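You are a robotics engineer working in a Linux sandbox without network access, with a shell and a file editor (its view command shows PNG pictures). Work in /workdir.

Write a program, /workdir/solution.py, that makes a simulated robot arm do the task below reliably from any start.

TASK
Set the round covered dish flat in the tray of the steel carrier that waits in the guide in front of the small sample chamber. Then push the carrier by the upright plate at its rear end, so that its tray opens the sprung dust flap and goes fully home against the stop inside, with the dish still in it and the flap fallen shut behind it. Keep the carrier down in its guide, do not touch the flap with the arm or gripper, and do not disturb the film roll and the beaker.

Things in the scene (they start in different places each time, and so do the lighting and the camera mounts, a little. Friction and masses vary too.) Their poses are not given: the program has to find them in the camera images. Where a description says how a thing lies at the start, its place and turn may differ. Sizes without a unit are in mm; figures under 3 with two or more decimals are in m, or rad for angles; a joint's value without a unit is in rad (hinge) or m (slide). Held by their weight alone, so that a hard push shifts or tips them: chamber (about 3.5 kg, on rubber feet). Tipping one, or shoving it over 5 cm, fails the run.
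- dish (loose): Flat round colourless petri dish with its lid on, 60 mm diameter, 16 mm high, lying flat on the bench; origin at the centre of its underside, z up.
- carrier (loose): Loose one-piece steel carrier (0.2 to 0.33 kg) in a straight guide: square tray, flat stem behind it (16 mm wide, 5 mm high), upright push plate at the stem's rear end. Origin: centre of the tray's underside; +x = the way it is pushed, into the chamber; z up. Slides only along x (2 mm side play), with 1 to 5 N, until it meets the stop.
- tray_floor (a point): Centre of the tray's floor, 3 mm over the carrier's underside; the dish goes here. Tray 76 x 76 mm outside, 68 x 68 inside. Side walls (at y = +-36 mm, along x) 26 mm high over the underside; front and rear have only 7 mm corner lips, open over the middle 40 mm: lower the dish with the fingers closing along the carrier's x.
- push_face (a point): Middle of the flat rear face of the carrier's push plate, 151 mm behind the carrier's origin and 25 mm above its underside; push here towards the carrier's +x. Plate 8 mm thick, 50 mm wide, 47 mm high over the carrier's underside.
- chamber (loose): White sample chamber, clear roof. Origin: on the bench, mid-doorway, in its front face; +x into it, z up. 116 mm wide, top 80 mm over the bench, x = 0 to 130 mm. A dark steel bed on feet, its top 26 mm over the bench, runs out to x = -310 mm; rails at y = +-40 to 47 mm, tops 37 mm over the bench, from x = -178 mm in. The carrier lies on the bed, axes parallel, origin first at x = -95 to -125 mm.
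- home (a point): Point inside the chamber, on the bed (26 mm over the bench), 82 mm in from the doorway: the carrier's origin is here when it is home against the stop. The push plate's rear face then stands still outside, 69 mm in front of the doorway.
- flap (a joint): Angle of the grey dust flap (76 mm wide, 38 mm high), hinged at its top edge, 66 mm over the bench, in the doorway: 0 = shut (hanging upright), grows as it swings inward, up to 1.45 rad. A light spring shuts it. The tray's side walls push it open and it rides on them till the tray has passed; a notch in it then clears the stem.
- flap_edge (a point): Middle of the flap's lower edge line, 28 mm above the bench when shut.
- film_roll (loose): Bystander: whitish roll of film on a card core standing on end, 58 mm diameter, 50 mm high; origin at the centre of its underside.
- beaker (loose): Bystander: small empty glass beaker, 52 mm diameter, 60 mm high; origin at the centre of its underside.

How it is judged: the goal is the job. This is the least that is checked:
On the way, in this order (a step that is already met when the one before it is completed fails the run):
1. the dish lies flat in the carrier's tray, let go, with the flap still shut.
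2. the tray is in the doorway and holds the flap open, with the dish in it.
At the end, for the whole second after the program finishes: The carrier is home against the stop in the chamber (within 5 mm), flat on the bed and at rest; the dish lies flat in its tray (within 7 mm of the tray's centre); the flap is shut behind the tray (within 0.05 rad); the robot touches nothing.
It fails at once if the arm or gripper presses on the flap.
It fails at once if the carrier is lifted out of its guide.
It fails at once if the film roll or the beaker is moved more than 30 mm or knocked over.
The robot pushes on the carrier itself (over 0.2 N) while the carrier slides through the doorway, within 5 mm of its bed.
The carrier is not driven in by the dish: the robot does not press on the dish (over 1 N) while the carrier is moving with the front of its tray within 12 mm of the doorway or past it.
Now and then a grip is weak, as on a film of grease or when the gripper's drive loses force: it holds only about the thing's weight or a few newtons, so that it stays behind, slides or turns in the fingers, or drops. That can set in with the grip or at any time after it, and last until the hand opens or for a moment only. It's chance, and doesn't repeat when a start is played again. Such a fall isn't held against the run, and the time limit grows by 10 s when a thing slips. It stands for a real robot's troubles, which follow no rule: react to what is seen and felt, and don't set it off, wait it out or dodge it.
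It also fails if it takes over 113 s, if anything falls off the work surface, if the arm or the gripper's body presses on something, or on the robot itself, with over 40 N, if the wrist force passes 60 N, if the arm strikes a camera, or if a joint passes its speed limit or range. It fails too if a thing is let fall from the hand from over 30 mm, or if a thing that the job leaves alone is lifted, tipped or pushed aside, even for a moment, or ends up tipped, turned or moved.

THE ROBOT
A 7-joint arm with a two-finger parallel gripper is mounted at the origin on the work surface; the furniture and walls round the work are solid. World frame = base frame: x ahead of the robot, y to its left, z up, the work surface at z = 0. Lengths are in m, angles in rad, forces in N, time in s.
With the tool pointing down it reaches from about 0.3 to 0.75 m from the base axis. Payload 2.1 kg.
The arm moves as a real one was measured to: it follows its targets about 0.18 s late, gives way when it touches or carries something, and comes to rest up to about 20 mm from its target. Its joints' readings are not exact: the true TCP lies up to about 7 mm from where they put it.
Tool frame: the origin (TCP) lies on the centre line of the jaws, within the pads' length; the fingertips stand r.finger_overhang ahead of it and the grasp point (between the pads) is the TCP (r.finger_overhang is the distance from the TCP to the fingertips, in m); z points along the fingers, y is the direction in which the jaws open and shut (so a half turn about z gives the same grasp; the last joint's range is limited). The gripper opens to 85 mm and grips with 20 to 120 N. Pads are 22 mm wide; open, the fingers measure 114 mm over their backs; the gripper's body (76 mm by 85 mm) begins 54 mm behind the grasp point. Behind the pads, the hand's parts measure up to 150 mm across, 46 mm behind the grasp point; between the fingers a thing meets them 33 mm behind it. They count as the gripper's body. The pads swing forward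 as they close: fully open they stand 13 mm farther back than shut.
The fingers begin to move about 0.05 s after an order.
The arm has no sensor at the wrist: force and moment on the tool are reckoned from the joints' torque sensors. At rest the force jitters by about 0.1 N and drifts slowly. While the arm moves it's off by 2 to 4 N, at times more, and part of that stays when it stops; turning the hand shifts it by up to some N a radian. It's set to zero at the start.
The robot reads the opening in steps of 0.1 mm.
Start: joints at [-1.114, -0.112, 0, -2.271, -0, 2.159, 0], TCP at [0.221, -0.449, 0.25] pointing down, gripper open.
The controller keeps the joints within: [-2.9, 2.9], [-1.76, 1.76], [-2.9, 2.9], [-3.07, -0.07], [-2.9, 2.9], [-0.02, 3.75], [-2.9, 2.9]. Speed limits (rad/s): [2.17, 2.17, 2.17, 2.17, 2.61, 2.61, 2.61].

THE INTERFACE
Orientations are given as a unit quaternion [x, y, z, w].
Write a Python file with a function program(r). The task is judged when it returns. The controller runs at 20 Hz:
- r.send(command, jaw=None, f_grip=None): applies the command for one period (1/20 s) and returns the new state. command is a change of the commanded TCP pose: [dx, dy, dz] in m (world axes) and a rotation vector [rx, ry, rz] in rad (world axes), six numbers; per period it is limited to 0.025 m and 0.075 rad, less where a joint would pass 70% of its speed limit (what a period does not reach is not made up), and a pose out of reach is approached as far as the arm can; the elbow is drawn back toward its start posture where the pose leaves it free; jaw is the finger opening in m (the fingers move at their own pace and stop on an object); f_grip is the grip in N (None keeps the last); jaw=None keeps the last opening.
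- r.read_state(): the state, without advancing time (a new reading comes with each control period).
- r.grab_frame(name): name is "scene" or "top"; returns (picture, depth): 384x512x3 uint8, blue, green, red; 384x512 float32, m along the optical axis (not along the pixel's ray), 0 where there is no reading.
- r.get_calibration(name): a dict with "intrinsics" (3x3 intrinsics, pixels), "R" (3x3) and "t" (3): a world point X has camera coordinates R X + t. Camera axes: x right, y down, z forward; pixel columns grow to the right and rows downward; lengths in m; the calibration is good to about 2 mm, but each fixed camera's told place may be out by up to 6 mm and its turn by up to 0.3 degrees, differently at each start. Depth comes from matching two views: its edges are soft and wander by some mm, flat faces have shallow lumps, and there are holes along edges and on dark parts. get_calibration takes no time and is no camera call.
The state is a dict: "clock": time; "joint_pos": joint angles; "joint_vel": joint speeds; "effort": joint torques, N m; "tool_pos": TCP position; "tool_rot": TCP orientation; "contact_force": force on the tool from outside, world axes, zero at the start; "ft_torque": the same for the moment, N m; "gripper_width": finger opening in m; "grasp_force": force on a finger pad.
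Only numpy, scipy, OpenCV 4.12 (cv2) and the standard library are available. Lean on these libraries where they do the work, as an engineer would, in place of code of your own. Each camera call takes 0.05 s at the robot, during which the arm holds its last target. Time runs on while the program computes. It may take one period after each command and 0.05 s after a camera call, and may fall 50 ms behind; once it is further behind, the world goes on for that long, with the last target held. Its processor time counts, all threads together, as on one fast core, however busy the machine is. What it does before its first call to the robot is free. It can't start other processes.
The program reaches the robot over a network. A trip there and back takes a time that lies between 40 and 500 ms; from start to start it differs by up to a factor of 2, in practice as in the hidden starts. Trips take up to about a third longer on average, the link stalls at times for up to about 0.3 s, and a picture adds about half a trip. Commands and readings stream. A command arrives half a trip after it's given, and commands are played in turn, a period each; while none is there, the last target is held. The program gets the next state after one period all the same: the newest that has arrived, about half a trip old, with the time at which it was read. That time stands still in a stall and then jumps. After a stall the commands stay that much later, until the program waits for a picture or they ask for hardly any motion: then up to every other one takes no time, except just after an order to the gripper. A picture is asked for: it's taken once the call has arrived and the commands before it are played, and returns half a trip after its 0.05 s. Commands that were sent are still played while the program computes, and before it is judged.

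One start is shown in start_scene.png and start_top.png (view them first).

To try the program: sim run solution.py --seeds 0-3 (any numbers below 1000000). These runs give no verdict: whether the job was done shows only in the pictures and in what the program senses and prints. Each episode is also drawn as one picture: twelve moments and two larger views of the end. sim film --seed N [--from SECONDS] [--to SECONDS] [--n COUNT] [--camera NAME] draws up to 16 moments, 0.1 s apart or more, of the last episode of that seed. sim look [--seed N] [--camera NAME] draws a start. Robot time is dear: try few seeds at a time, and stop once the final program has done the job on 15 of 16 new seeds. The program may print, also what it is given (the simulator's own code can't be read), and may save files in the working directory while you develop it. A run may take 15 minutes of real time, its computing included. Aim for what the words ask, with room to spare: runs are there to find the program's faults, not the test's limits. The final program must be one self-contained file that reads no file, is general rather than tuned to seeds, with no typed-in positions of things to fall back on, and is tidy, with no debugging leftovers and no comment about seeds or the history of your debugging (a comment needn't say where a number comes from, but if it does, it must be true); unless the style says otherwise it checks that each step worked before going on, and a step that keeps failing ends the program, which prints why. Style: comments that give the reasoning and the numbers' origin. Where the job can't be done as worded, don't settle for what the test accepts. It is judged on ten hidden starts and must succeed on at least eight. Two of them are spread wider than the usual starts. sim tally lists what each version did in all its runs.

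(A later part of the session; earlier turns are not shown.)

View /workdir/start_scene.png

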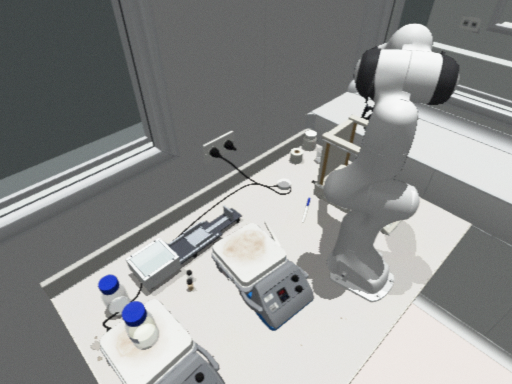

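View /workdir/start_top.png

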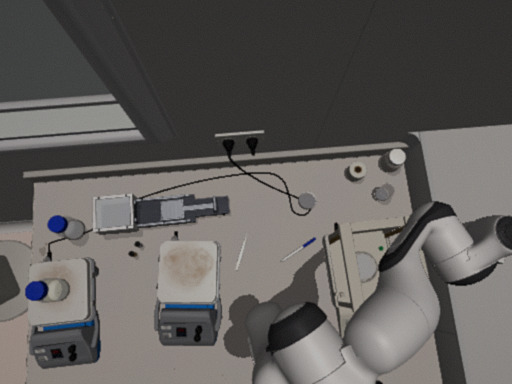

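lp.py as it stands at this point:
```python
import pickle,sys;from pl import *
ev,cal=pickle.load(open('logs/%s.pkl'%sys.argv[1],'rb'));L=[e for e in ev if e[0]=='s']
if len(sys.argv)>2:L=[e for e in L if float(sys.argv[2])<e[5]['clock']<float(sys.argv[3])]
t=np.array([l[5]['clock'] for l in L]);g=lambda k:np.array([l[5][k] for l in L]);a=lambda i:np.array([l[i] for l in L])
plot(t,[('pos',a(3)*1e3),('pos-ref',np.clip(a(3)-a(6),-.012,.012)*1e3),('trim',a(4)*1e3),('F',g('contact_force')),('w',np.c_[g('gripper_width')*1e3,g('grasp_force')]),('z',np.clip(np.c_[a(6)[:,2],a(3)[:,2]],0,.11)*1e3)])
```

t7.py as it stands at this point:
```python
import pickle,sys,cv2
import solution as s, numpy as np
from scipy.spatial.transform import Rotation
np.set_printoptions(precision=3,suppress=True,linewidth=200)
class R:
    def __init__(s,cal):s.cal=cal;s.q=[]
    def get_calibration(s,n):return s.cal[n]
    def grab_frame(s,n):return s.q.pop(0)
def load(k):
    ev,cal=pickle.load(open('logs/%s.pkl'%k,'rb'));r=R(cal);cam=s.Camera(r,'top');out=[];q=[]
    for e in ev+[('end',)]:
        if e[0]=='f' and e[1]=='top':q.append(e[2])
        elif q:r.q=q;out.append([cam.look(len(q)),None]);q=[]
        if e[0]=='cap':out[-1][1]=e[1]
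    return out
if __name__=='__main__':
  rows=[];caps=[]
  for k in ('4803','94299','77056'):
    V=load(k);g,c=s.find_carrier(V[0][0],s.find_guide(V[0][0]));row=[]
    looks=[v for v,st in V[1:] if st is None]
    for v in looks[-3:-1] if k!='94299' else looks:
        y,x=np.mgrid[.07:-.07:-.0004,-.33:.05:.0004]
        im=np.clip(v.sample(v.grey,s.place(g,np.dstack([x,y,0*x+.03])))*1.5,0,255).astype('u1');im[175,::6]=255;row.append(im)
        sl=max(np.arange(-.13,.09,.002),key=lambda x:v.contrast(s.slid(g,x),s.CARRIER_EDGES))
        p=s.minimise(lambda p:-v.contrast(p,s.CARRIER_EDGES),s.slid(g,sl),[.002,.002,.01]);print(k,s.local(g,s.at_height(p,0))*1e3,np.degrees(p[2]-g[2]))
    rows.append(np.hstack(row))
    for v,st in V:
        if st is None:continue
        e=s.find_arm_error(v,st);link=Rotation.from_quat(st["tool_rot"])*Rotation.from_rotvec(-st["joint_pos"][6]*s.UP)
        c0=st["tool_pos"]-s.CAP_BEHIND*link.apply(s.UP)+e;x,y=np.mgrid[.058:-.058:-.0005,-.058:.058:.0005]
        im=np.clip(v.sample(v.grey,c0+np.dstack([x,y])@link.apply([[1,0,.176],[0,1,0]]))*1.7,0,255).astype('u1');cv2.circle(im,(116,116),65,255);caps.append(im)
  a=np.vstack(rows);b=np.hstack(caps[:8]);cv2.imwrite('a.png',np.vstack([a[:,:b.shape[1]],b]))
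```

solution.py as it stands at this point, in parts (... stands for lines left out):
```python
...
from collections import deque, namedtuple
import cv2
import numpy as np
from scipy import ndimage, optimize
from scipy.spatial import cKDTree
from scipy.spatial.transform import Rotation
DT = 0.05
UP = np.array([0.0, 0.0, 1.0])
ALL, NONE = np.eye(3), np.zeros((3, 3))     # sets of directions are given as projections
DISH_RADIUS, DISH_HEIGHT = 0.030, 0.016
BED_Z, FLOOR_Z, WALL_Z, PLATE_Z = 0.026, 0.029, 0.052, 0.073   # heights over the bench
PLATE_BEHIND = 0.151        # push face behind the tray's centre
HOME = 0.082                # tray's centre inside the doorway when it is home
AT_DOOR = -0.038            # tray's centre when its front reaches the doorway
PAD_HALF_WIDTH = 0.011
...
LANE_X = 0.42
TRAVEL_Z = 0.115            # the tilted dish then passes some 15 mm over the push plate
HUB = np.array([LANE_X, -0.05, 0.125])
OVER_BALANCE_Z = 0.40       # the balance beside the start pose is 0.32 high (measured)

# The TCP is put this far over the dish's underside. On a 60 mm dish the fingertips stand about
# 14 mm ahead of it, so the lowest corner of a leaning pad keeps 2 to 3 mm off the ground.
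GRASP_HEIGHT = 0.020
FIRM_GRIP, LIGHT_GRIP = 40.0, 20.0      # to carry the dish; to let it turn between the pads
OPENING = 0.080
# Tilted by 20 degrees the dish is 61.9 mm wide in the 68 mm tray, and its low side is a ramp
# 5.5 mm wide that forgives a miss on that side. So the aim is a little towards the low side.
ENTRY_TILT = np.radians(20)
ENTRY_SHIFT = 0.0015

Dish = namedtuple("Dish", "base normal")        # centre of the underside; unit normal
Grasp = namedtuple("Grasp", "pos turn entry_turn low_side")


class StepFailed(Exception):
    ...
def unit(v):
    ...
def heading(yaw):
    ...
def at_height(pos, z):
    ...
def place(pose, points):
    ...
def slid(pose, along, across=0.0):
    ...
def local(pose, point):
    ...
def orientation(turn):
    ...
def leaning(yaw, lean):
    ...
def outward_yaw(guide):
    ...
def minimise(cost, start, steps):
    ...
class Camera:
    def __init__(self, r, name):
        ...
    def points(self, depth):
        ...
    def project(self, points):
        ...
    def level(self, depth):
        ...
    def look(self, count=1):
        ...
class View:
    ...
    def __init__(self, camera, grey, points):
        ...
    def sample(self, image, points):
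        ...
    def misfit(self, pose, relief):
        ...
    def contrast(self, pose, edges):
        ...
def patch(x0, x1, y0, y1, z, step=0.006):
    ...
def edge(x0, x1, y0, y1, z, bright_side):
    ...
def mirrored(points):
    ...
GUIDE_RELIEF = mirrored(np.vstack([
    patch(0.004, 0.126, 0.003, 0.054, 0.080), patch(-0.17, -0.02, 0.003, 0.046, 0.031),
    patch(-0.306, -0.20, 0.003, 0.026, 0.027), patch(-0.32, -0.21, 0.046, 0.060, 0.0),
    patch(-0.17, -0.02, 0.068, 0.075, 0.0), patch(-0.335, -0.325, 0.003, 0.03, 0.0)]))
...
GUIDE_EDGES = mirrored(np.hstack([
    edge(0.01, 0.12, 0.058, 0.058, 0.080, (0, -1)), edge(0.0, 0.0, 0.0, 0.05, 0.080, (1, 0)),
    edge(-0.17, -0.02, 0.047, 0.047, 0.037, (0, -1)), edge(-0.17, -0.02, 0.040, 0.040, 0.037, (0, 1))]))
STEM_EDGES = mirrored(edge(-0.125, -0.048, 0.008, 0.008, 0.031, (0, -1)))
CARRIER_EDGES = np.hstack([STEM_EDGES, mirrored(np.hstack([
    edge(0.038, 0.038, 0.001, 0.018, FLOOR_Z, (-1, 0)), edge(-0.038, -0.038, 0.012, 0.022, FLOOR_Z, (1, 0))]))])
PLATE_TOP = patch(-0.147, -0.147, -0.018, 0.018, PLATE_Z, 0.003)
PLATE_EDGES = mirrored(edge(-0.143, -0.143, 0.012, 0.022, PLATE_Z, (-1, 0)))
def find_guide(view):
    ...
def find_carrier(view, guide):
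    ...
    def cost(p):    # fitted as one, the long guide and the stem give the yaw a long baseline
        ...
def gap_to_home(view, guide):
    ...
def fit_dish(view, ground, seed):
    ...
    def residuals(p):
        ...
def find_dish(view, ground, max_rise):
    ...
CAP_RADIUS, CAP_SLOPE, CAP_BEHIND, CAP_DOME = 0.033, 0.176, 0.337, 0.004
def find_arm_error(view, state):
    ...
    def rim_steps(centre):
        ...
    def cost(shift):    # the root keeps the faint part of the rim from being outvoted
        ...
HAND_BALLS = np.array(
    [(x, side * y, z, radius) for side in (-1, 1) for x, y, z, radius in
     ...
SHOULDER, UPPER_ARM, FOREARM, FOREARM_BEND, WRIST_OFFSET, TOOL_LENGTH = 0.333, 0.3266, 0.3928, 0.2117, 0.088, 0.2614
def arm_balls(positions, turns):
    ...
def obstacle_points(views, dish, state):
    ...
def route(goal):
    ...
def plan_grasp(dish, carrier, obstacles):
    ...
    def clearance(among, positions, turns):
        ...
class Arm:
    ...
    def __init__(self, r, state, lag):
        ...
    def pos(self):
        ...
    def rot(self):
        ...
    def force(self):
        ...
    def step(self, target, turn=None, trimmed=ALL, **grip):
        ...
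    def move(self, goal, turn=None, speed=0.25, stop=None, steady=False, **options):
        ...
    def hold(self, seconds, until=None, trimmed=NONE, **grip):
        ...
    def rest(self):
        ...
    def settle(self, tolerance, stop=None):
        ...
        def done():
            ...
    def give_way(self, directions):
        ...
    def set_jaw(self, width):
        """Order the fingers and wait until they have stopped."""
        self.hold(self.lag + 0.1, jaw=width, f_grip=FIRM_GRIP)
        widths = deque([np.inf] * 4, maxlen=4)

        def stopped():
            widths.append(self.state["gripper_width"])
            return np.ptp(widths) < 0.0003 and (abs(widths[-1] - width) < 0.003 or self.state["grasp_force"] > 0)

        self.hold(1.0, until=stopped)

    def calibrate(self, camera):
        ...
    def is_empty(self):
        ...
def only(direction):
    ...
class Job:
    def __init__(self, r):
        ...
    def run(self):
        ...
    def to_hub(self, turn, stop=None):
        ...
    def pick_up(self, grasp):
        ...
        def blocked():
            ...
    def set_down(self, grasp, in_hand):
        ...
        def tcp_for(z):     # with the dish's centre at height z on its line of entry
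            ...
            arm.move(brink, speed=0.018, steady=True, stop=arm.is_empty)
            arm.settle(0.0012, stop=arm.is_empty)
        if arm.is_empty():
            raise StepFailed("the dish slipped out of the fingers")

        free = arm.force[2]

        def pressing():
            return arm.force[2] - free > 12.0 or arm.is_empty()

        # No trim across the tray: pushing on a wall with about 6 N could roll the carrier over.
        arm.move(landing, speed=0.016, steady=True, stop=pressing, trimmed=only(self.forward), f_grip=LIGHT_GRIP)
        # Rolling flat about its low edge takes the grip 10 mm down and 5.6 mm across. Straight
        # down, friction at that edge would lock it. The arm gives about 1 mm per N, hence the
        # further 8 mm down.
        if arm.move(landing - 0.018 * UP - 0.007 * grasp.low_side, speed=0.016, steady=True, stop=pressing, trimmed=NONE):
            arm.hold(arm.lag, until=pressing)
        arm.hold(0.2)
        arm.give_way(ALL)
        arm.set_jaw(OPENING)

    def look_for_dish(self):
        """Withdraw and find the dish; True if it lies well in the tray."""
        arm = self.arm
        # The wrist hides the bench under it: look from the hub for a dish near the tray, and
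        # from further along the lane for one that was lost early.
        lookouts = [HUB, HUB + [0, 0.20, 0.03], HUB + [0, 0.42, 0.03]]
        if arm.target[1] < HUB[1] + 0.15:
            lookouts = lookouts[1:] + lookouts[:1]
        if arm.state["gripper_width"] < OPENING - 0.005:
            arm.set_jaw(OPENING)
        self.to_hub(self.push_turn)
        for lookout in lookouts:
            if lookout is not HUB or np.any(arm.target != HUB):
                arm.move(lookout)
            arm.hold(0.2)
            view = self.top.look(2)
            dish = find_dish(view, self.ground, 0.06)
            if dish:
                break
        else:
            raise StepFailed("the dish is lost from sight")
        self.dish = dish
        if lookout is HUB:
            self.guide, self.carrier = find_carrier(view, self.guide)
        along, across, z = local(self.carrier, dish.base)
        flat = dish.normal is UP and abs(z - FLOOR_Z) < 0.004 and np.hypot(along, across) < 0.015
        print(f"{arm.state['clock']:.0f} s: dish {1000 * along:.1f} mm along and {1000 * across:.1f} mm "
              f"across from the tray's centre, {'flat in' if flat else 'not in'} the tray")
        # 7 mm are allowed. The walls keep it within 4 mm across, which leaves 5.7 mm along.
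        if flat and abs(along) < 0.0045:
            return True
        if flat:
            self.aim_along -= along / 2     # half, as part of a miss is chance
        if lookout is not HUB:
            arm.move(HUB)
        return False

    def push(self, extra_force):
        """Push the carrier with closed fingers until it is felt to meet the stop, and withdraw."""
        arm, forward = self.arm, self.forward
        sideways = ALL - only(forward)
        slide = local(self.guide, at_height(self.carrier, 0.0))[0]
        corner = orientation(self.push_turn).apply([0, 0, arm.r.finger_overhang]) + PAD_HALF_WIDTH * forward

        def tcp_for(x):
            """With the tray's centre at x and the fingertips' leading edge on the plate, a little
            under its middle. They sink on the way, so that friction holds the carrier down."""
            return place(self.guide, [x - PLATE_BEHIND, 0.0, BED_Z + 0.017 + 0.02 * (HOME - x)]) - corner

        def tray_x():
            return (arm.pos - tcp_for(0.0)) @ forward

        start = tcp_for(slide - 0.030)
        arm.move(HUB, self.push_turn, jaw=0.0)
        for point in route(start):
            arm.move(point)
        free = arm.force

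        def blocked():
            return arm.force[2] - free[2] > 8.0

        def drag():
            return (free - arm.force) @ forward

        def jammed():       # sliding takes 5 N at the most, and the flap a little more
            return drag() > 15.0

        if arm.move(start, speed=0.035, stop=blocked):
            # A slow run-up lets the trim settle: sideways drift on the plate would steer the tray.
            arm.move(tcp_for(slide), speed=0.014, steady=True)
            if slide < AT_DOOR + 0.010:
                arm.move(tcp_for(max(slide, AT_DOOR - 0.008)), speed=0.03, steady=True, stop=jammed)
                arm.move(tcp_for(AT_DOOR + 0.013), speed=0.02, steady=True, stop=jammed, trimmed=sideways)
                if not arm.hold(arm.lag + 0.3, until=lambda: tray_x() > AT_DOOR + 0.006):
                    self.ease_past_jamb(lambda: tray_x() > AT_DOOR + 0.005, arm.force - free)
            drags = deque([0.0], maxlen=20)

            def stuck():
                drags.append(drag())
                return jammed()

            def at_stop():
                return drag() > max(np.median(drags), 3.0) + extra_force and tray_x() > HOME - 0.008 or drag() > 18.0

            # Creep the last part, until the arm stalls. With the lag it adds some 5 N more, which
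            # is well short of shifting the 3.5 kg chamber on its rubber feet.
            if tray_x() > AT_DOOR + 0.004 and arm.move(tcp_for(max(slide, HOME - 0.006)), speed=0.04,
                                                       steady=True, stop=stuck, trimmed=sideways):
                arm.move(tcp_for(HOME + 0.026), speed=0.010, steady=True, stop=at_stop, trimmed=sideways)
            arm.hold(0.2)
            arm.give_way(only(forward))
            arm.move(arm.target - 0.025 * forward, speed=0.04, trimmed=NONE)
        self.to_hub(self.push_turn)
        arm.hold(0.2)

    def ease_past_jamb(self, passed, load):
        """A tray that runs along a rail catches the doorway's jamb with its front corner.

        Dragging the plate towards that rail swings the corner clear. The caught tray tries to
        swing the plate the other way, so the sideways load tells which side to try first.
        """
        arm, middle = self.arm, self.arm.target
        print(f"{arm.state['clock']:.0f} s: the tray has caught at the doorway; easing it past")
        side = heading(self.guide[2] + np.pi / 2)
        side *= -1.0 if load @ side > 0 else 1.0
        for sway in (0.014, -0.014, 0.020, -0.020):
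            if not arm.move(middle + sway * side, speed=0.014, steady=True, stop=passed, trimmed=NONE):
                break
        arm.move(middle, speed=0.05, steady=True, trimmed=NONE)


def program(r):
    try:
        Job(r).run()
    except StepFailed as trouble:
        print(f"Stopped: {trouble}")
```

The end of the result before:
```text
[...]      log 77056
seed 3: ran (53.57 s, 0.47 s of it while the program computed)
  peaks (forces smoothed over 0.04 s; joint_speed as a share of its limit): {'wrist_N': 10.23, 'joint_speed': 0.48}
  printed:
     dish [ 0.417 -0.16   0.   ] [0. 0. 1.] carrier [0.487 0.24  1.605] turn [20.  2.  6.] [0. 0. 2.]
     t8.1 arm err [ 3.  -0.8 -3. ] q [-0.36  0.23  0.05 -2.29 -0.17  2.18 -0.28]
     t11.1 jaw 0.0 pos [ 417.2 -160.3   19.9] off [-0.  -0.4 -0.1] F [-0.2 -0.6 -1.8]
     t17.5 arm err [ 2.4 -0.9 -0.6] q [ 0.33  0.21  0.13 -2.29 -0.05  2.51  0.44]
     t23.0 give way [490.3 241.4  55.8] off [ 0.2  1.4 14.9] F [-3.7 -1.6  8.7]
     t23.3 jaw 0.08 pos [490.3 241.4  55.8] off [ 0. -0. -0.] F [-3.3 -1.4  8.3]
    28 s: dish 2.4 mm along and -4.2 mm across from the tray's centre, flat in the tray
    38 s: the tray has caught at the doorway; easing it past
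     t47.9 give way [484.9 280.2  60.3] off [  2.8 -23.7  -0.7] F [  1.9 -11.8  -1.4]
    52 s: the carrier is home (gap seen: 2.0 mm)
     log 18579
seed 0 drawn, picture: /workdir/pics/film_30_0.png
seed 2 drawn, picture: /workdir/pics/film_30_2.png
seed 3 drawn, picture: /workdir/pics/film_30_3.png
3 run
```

```bash
cd /workdir; python3 lp.py 4803 17 54; cp p.png p0.png; python3 lp.py 18579 16 53; sed -i "s/for k in ('4803','94299','77056')/for k in sys.argv[1:]/; s/looks\[-3:-1\] if k!='94299' else looks/[looks[0],looks[-1]]/; s/a=np.vstack(rows);b=.*/cv2.imwrite('a.png',np.vstack(rows))/" t7.py; python3 t7.py 4803 77056 18579
```

View /workdir/p0.png

View /workdir/p.png

View /workdir/a.png

```text
4803 [-99.709  -1.938   0.   ] -0.7418486821388006
4803 [53.203 -2.625  0.   ] -0.314470483235613
77056 [-105.281    0.68     0.   ] 0.6161480684303564
77056 [53.509 -0.673  0.   ] 0.720253498849724
18579 [-120.298   -2.049    0.   ] -0.8091765276860682
18579 [49.439 -3.447  0.   ] -2.7742760189310482
```

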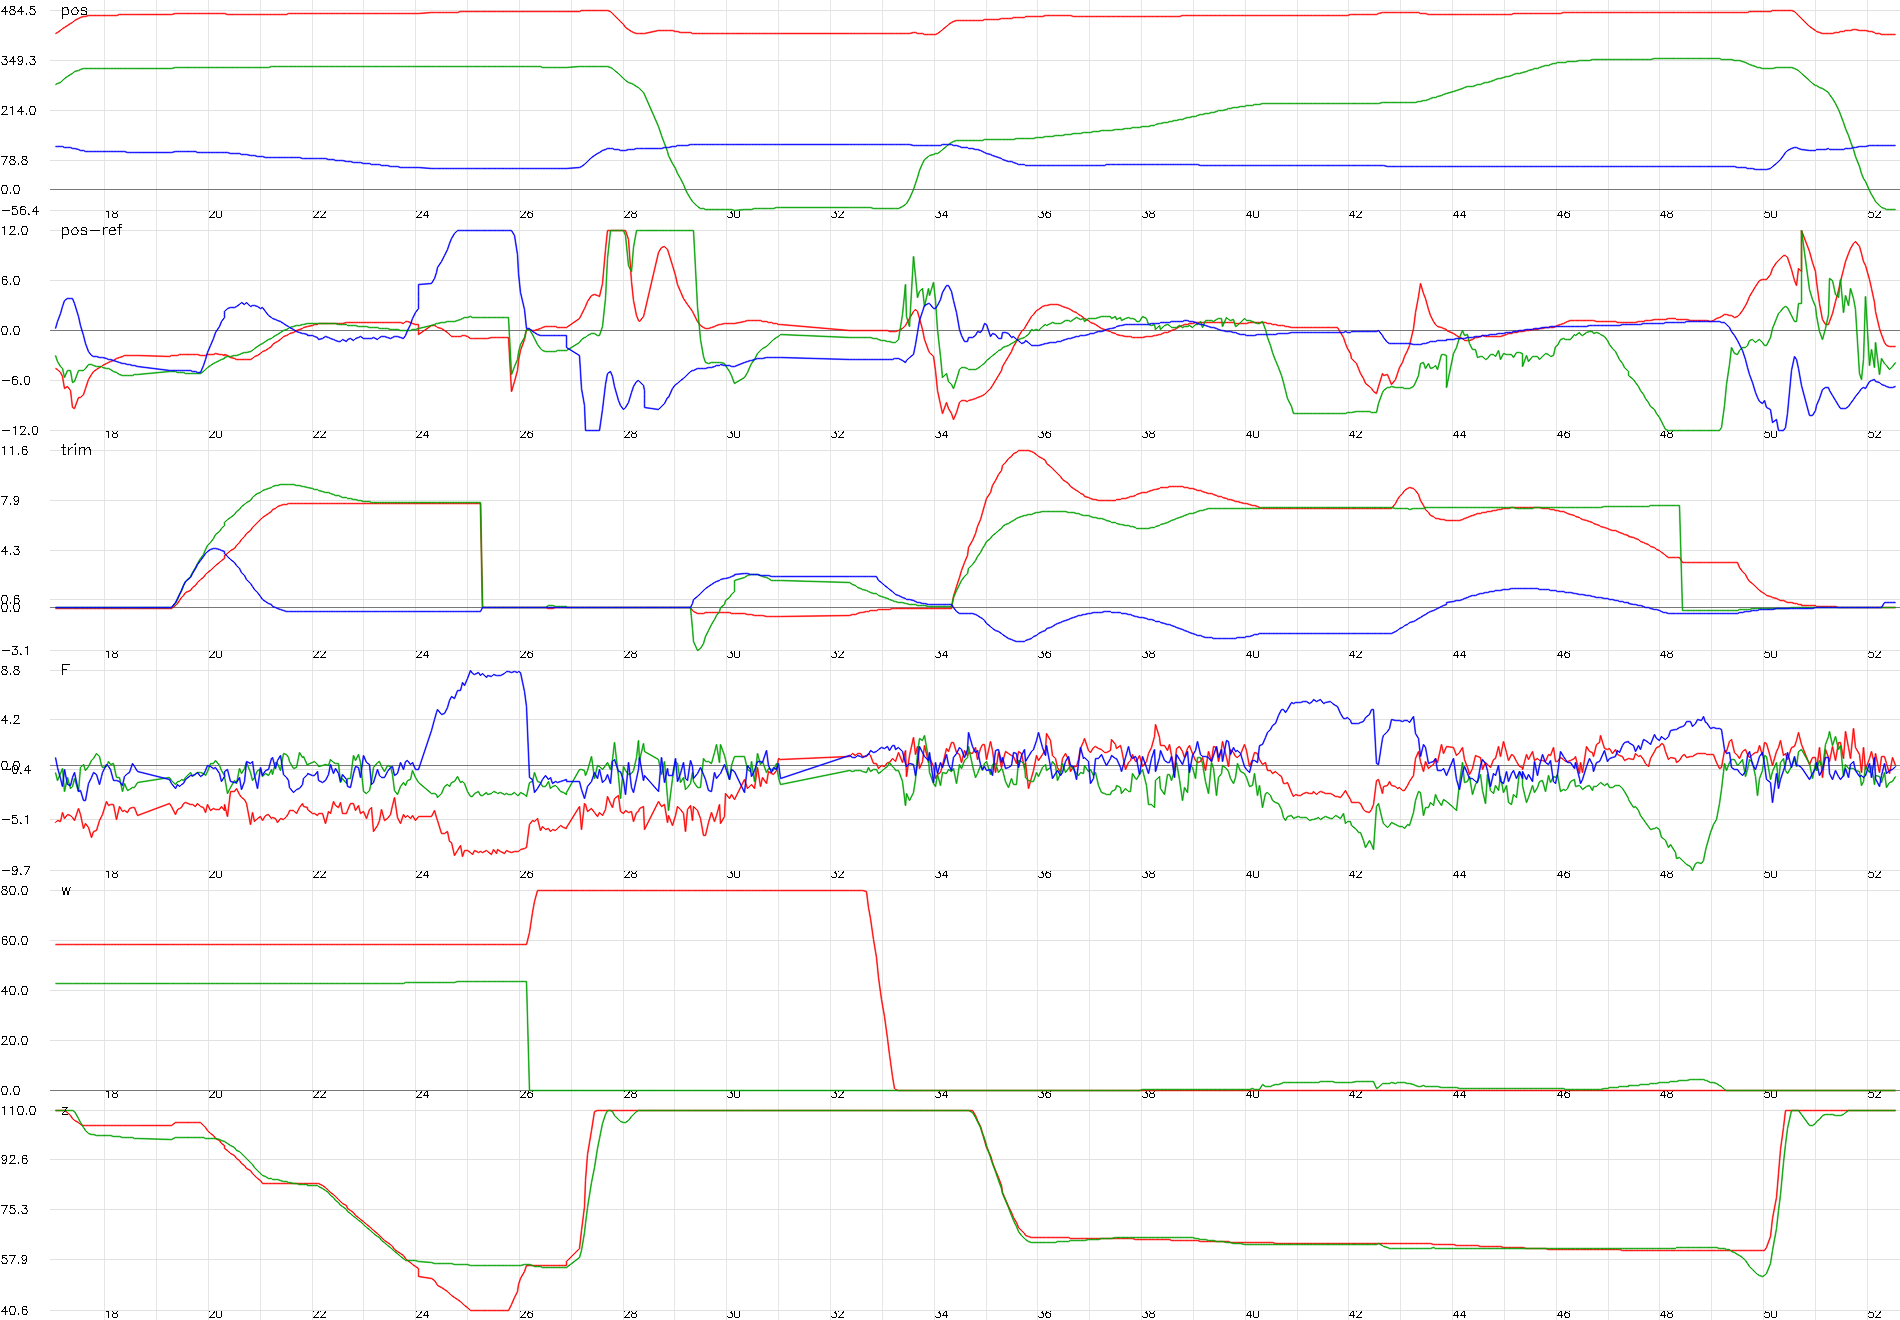

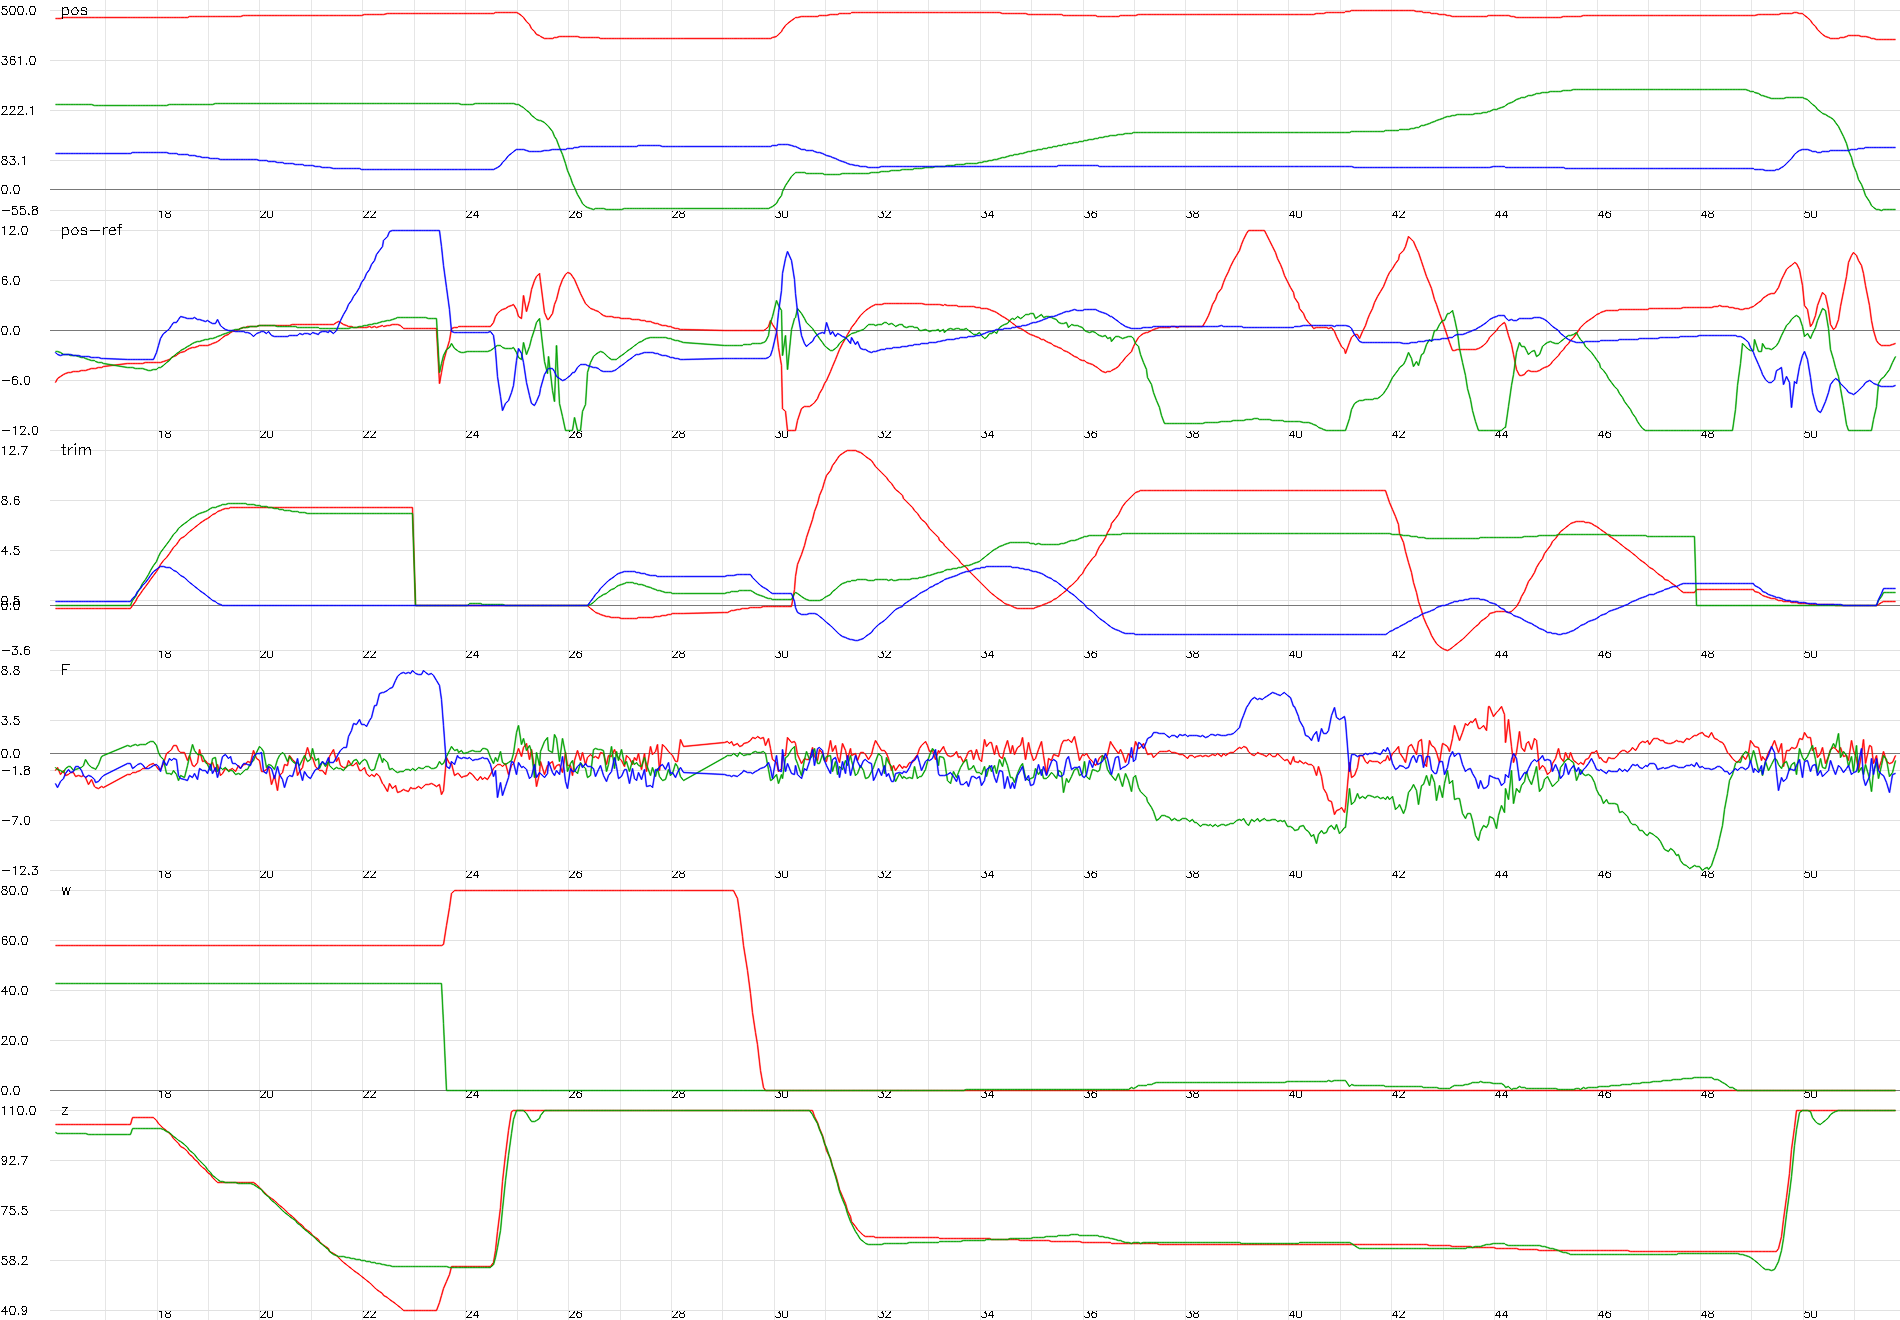

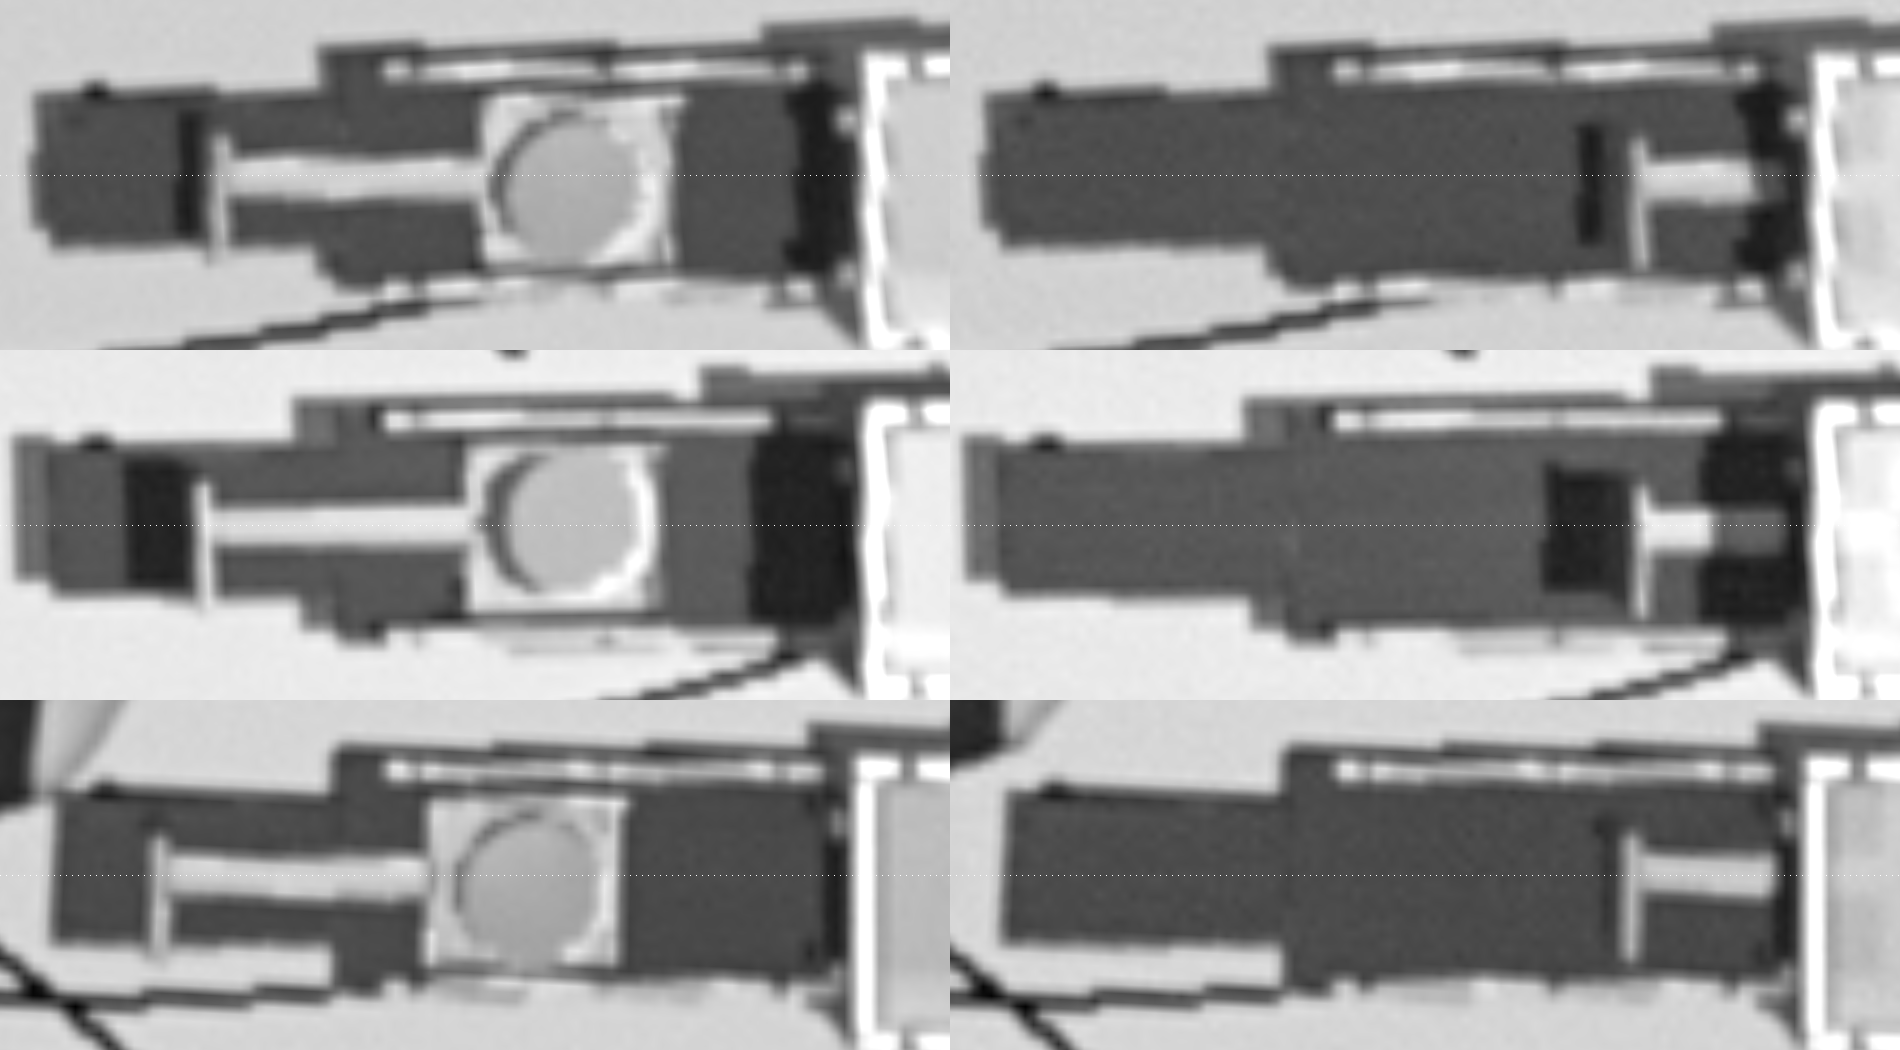

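```bash
cd /workdir; cat > ed.py <<'E'
s=open('solution.py').read()
def rep(a,b):
    global s
    assert s.count(a)==1,a
    s=s.replace(a,b)
def between(a,b,new):
    global s
    i=s.index(a);j=s.index(b,i);s=s[:i]+new+s[j:]
def save():open('solution.py','w').write(s)
E
python3 - <<'E'
from ed import *
rep('FIRM_GRIP, LIGHT_GRIP = 40.0, 20.0      # to carry the dish; to let it turn between the pads','GRIP_FORCE = 40.0')
rep('f_grip=FIRM_GRIP','f_grip=GRIP_FORCE');rep('ENTRY_SHIFT = 0.0015','ENTRY_SHIFT = 0.002')
between('        def pressing():','    def look_for_dish','''        def pressing():
            return arm.force[2] - free > 8.0 or arm.is_empty()

        # No trim across the tray: pushing on a wall with about 6 N could roll the carrier over.
        arm.move(landing, speed=0.016, steady=True, stop=pressing, trimmed=only(self.forward))
        # The pads are squeezed by 2 mm. With most of that let out they are a loose hinge, in which
        # the dish turns flat about its low edge, over the last 10 mm, and stays centred.
        arm.hold(0.3, jaw=arm.state["gripper_width"] + 0.0014)
        if arm.move(landing - 0.011 * UP, speed=0.012, steady=True, stop=pressing, trimmed=NONE):
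            arm.hold(0.3)
        arm.set_jaw(OPENING)

''')
rep('''        if arm.move(start, speed=0.035, stop=blocked):
            # A slow run-up lets the trim settle: sideways drift on the plate would steer the tray.
            arm.move(tcp_for(slide), speed=0.014, steady=True)
''','''        # Sideways drift of the fingers on the plate steers the tray into a rail. So the trim works
        # at half gain, which does not overshoot, and rests across the guide up to the doorway.
        sideways, in_line = 0.5 * (ALL - only(forward)), only(forward) + 0.5 * only(UP)
        if arm.move(start, speed=0.035, stop=blocked, trimmed=0.5 * ALL):
            arm.move(tcp_for(slide), speed=0.016, steady=True, trimmed=0.5 * ALL)
''')
rep('''        sideways = ALL - only(forward)
''','')
rep('speed=0.03, steady=True, stop=jammed)','speed=0.03, steady=True, stop=jammed, trimmed=in_line)')
rep('speed=0.02, steady=True, stop=jammed, trimmed=sideways)','speed=0.02, steady=True, stop=jammed, trimmed=NONE)')
rep('arm.target - 0.025 * forward, speed','arm.target - 0.025 * forward + 0.006 * UP, speed')
between('        arm, middle = self.arm, self.arm.target','\n\ndef program','''        arm, middle, caught = self.arm, self.arm.target, self.arm.pos
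        print(f"{arm.state['clock']:.0f} s: the tray has caught at the doorway; easing it past")
        side = heading(self.guide[2] + np.pi / 2)
        side *= -1.0 if load @ side > 0 else 1.0

        def freed():
            return (arm.pos - caught) @ self.forward > 0.003

        # The plate has about 5 mm to swing; the target needs up to 16 mm more to overcome friction.
        for way in (side, -side, side, -side):
            arm.move(middle + 0.030 * way, speed=0.012, steady=True, trimmed=NONE,
                     stop=lambda: freed() or (arm.pos - caught) @ way > 0.005)
            arm.move(middle, speed=0.04, steady=True, trimmed=NONE)
            if freed():
                break
        arm.move(middle + 0.006 * self.forward, speed=0.02, steady=True, trimmed=NONE)
        arm.hold(arm.lag)
''')
rep('self.ease_past_jamb(lambda: tray_x() > AT_DOOR + 0.005, arm.force - free)','self.ease_past_jamb(arm.force - free)')
rep('ease_past_jamb(self, passed, load)','ease_past_jamb(self, load)')
save()
E
cat solution.py shim.py > dev.py; sim run dev.py --seeds 2,3,5
```

```text
seed 2: ran (53.09 s, 0.7 s of it while the program computed)
  peaks (forces smoothed over 0.04 s; joint_speed as a share of its limit): {'wrist_N': 13.43, 'joint_speed': 0.58}
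  printed:
     dish [ 0.495 -0.253  0.   ] [0. 0. 1.] carrier [0.435 0.319 1.532] turn [-9. -4. 23.] [10. -0. -2.]
     t9.0 arm err [ 2.3 -3.4 -0.5] q [-0.5   0.26  0.01 -2.31  0.29  2.65 -1.13]
     t12.0 jaw 0.0 pos [ 495.8 -252.9   18.9] off [ 0.6  0.4 -1.1] F [ 1.3 -0.5  0.9]
     t19.0 arm err [ 4.8 -1.3 -1.4] q [ 0.37  0.32  0.23 -2.13  0.03  2.31  0.61]
     t24.5 jaw 0.08 pos [441.7 319.   50.2] off [0.7 0.7 4. ] F [-0.3  0.1  0.9]
    30 s: dish 1.5 mm along and 0.8 mm across from the tray's centre, flat in the tray
    39 s: the tray has caught at the doorway; easing it past
     t47.2 give way [434.9 345.9  62.3] off [  2.2 -11.7   1.1] F [-0.9 -9.2  2.3]
    51 s: the carrier is home (gap seen: -0.5 mm)
     log 77056
seed 3: ran (51.09 s, 0.46 s of it while the program computed)
  peaks (forces smoothed over 0.04 s; joint_speed as a share of its limit): {'wrist_N': 11.27, 'joint_speed': 0.48}
  printed:
     dish [ 0.417 -0.16   0.   ] [0. 0. 1.] carrier [0.487 0.24  1.605] turn [20.  2.  6.] [0. 0. 2.]
     t8.1 arm err [ 3.  -0.8 -3. ] q [-0.36  0.23  0.05 -2.29 -0.17  2.18 -0.28]
     t11.1 jaw 0.0 pos [ 417.2 -160.3   19.9] off [-0.  -0.4 -0.1] F [-0.2 -0.6 -1.7]
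     t17.5 arm err [ 2.3 -0.9 -0.6] q [ 0.33  0.21  0.13 -2.29 -0.05  2.51  0.44]
     t22.6 jaw 0.08 pos [485.8 239.9  55.4] off [3.2 0.3 7.5] F [-0.5 -1.6  1.8]
    28 s: dish 0.6 mm along and -1.4 mm across from the tray's centre, flat in the tray
    37 s: the tray has caught at the doorway; easing it past
     t45.4 give way [486.2 280.3  62.1] off [  4.3 -22.2   1.1] F [ -0.4 -10.9   0.2]
    49 s: the carrier is home (gap seen: 1.5 mm)
     log 18579
seed 5: ran (52.19 s, 0.59 s of it while the program computed)
  peaks (forces smoothed over 0.04 s; joint_speed as a share of its limit): {'wrist_N': 11.57, 'joint_speed': 0.42}
  printed:
     dish [ 0.402 -0.214  0.   ] [0. 0. 1.] carrier [0.471 0.256 1.561] turn [ 19.  -7. -20.] [ 0. -0. -1.]
     t8.0 arm err [-1.  -2.6 -1.7] q [-0.52  0.26  0.05 -2.24 -0.05  2.14 -0.07]
     t11.0 jaw 0.0 pos [ 402.2 -214.4   19.5] off [ 0.3 -0.5 -0.5] F [ 1.3 -2.1  1.3]
     t17.8 arm err [ 2.1 -1.8 -1.4] q [ 0.34  0.21  0.16 -2.3  -0.07  2.52  0.54]
     t23.1 jaw 0.08 pos [469.  256.3  54.6] off [2.6 0.2 6.8] F [ 0.3 -2.9  1.6]
    28 s: dish -0.3 mm along and 1.1 mm across from the tray's centre, flat in the tray
    38 s: the tray has caught at the doorway; easing it past
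     t46.4 give way [471.3 299.1  62. ] off [  3.4 -15.3   0.9] F [  1.2 -10.6   2.9]
    50 s: the carrier is home (gap seen: -0.0 mm)
     log 93349
seed 2 drawn, picture: /workdir/pics/film_33_2.png
seed 3 drawn, picture: /workdir/pics/film_33_3.png
seed 5 drawn, picture: /workdir/pics/film_33_5.png
3 run
```

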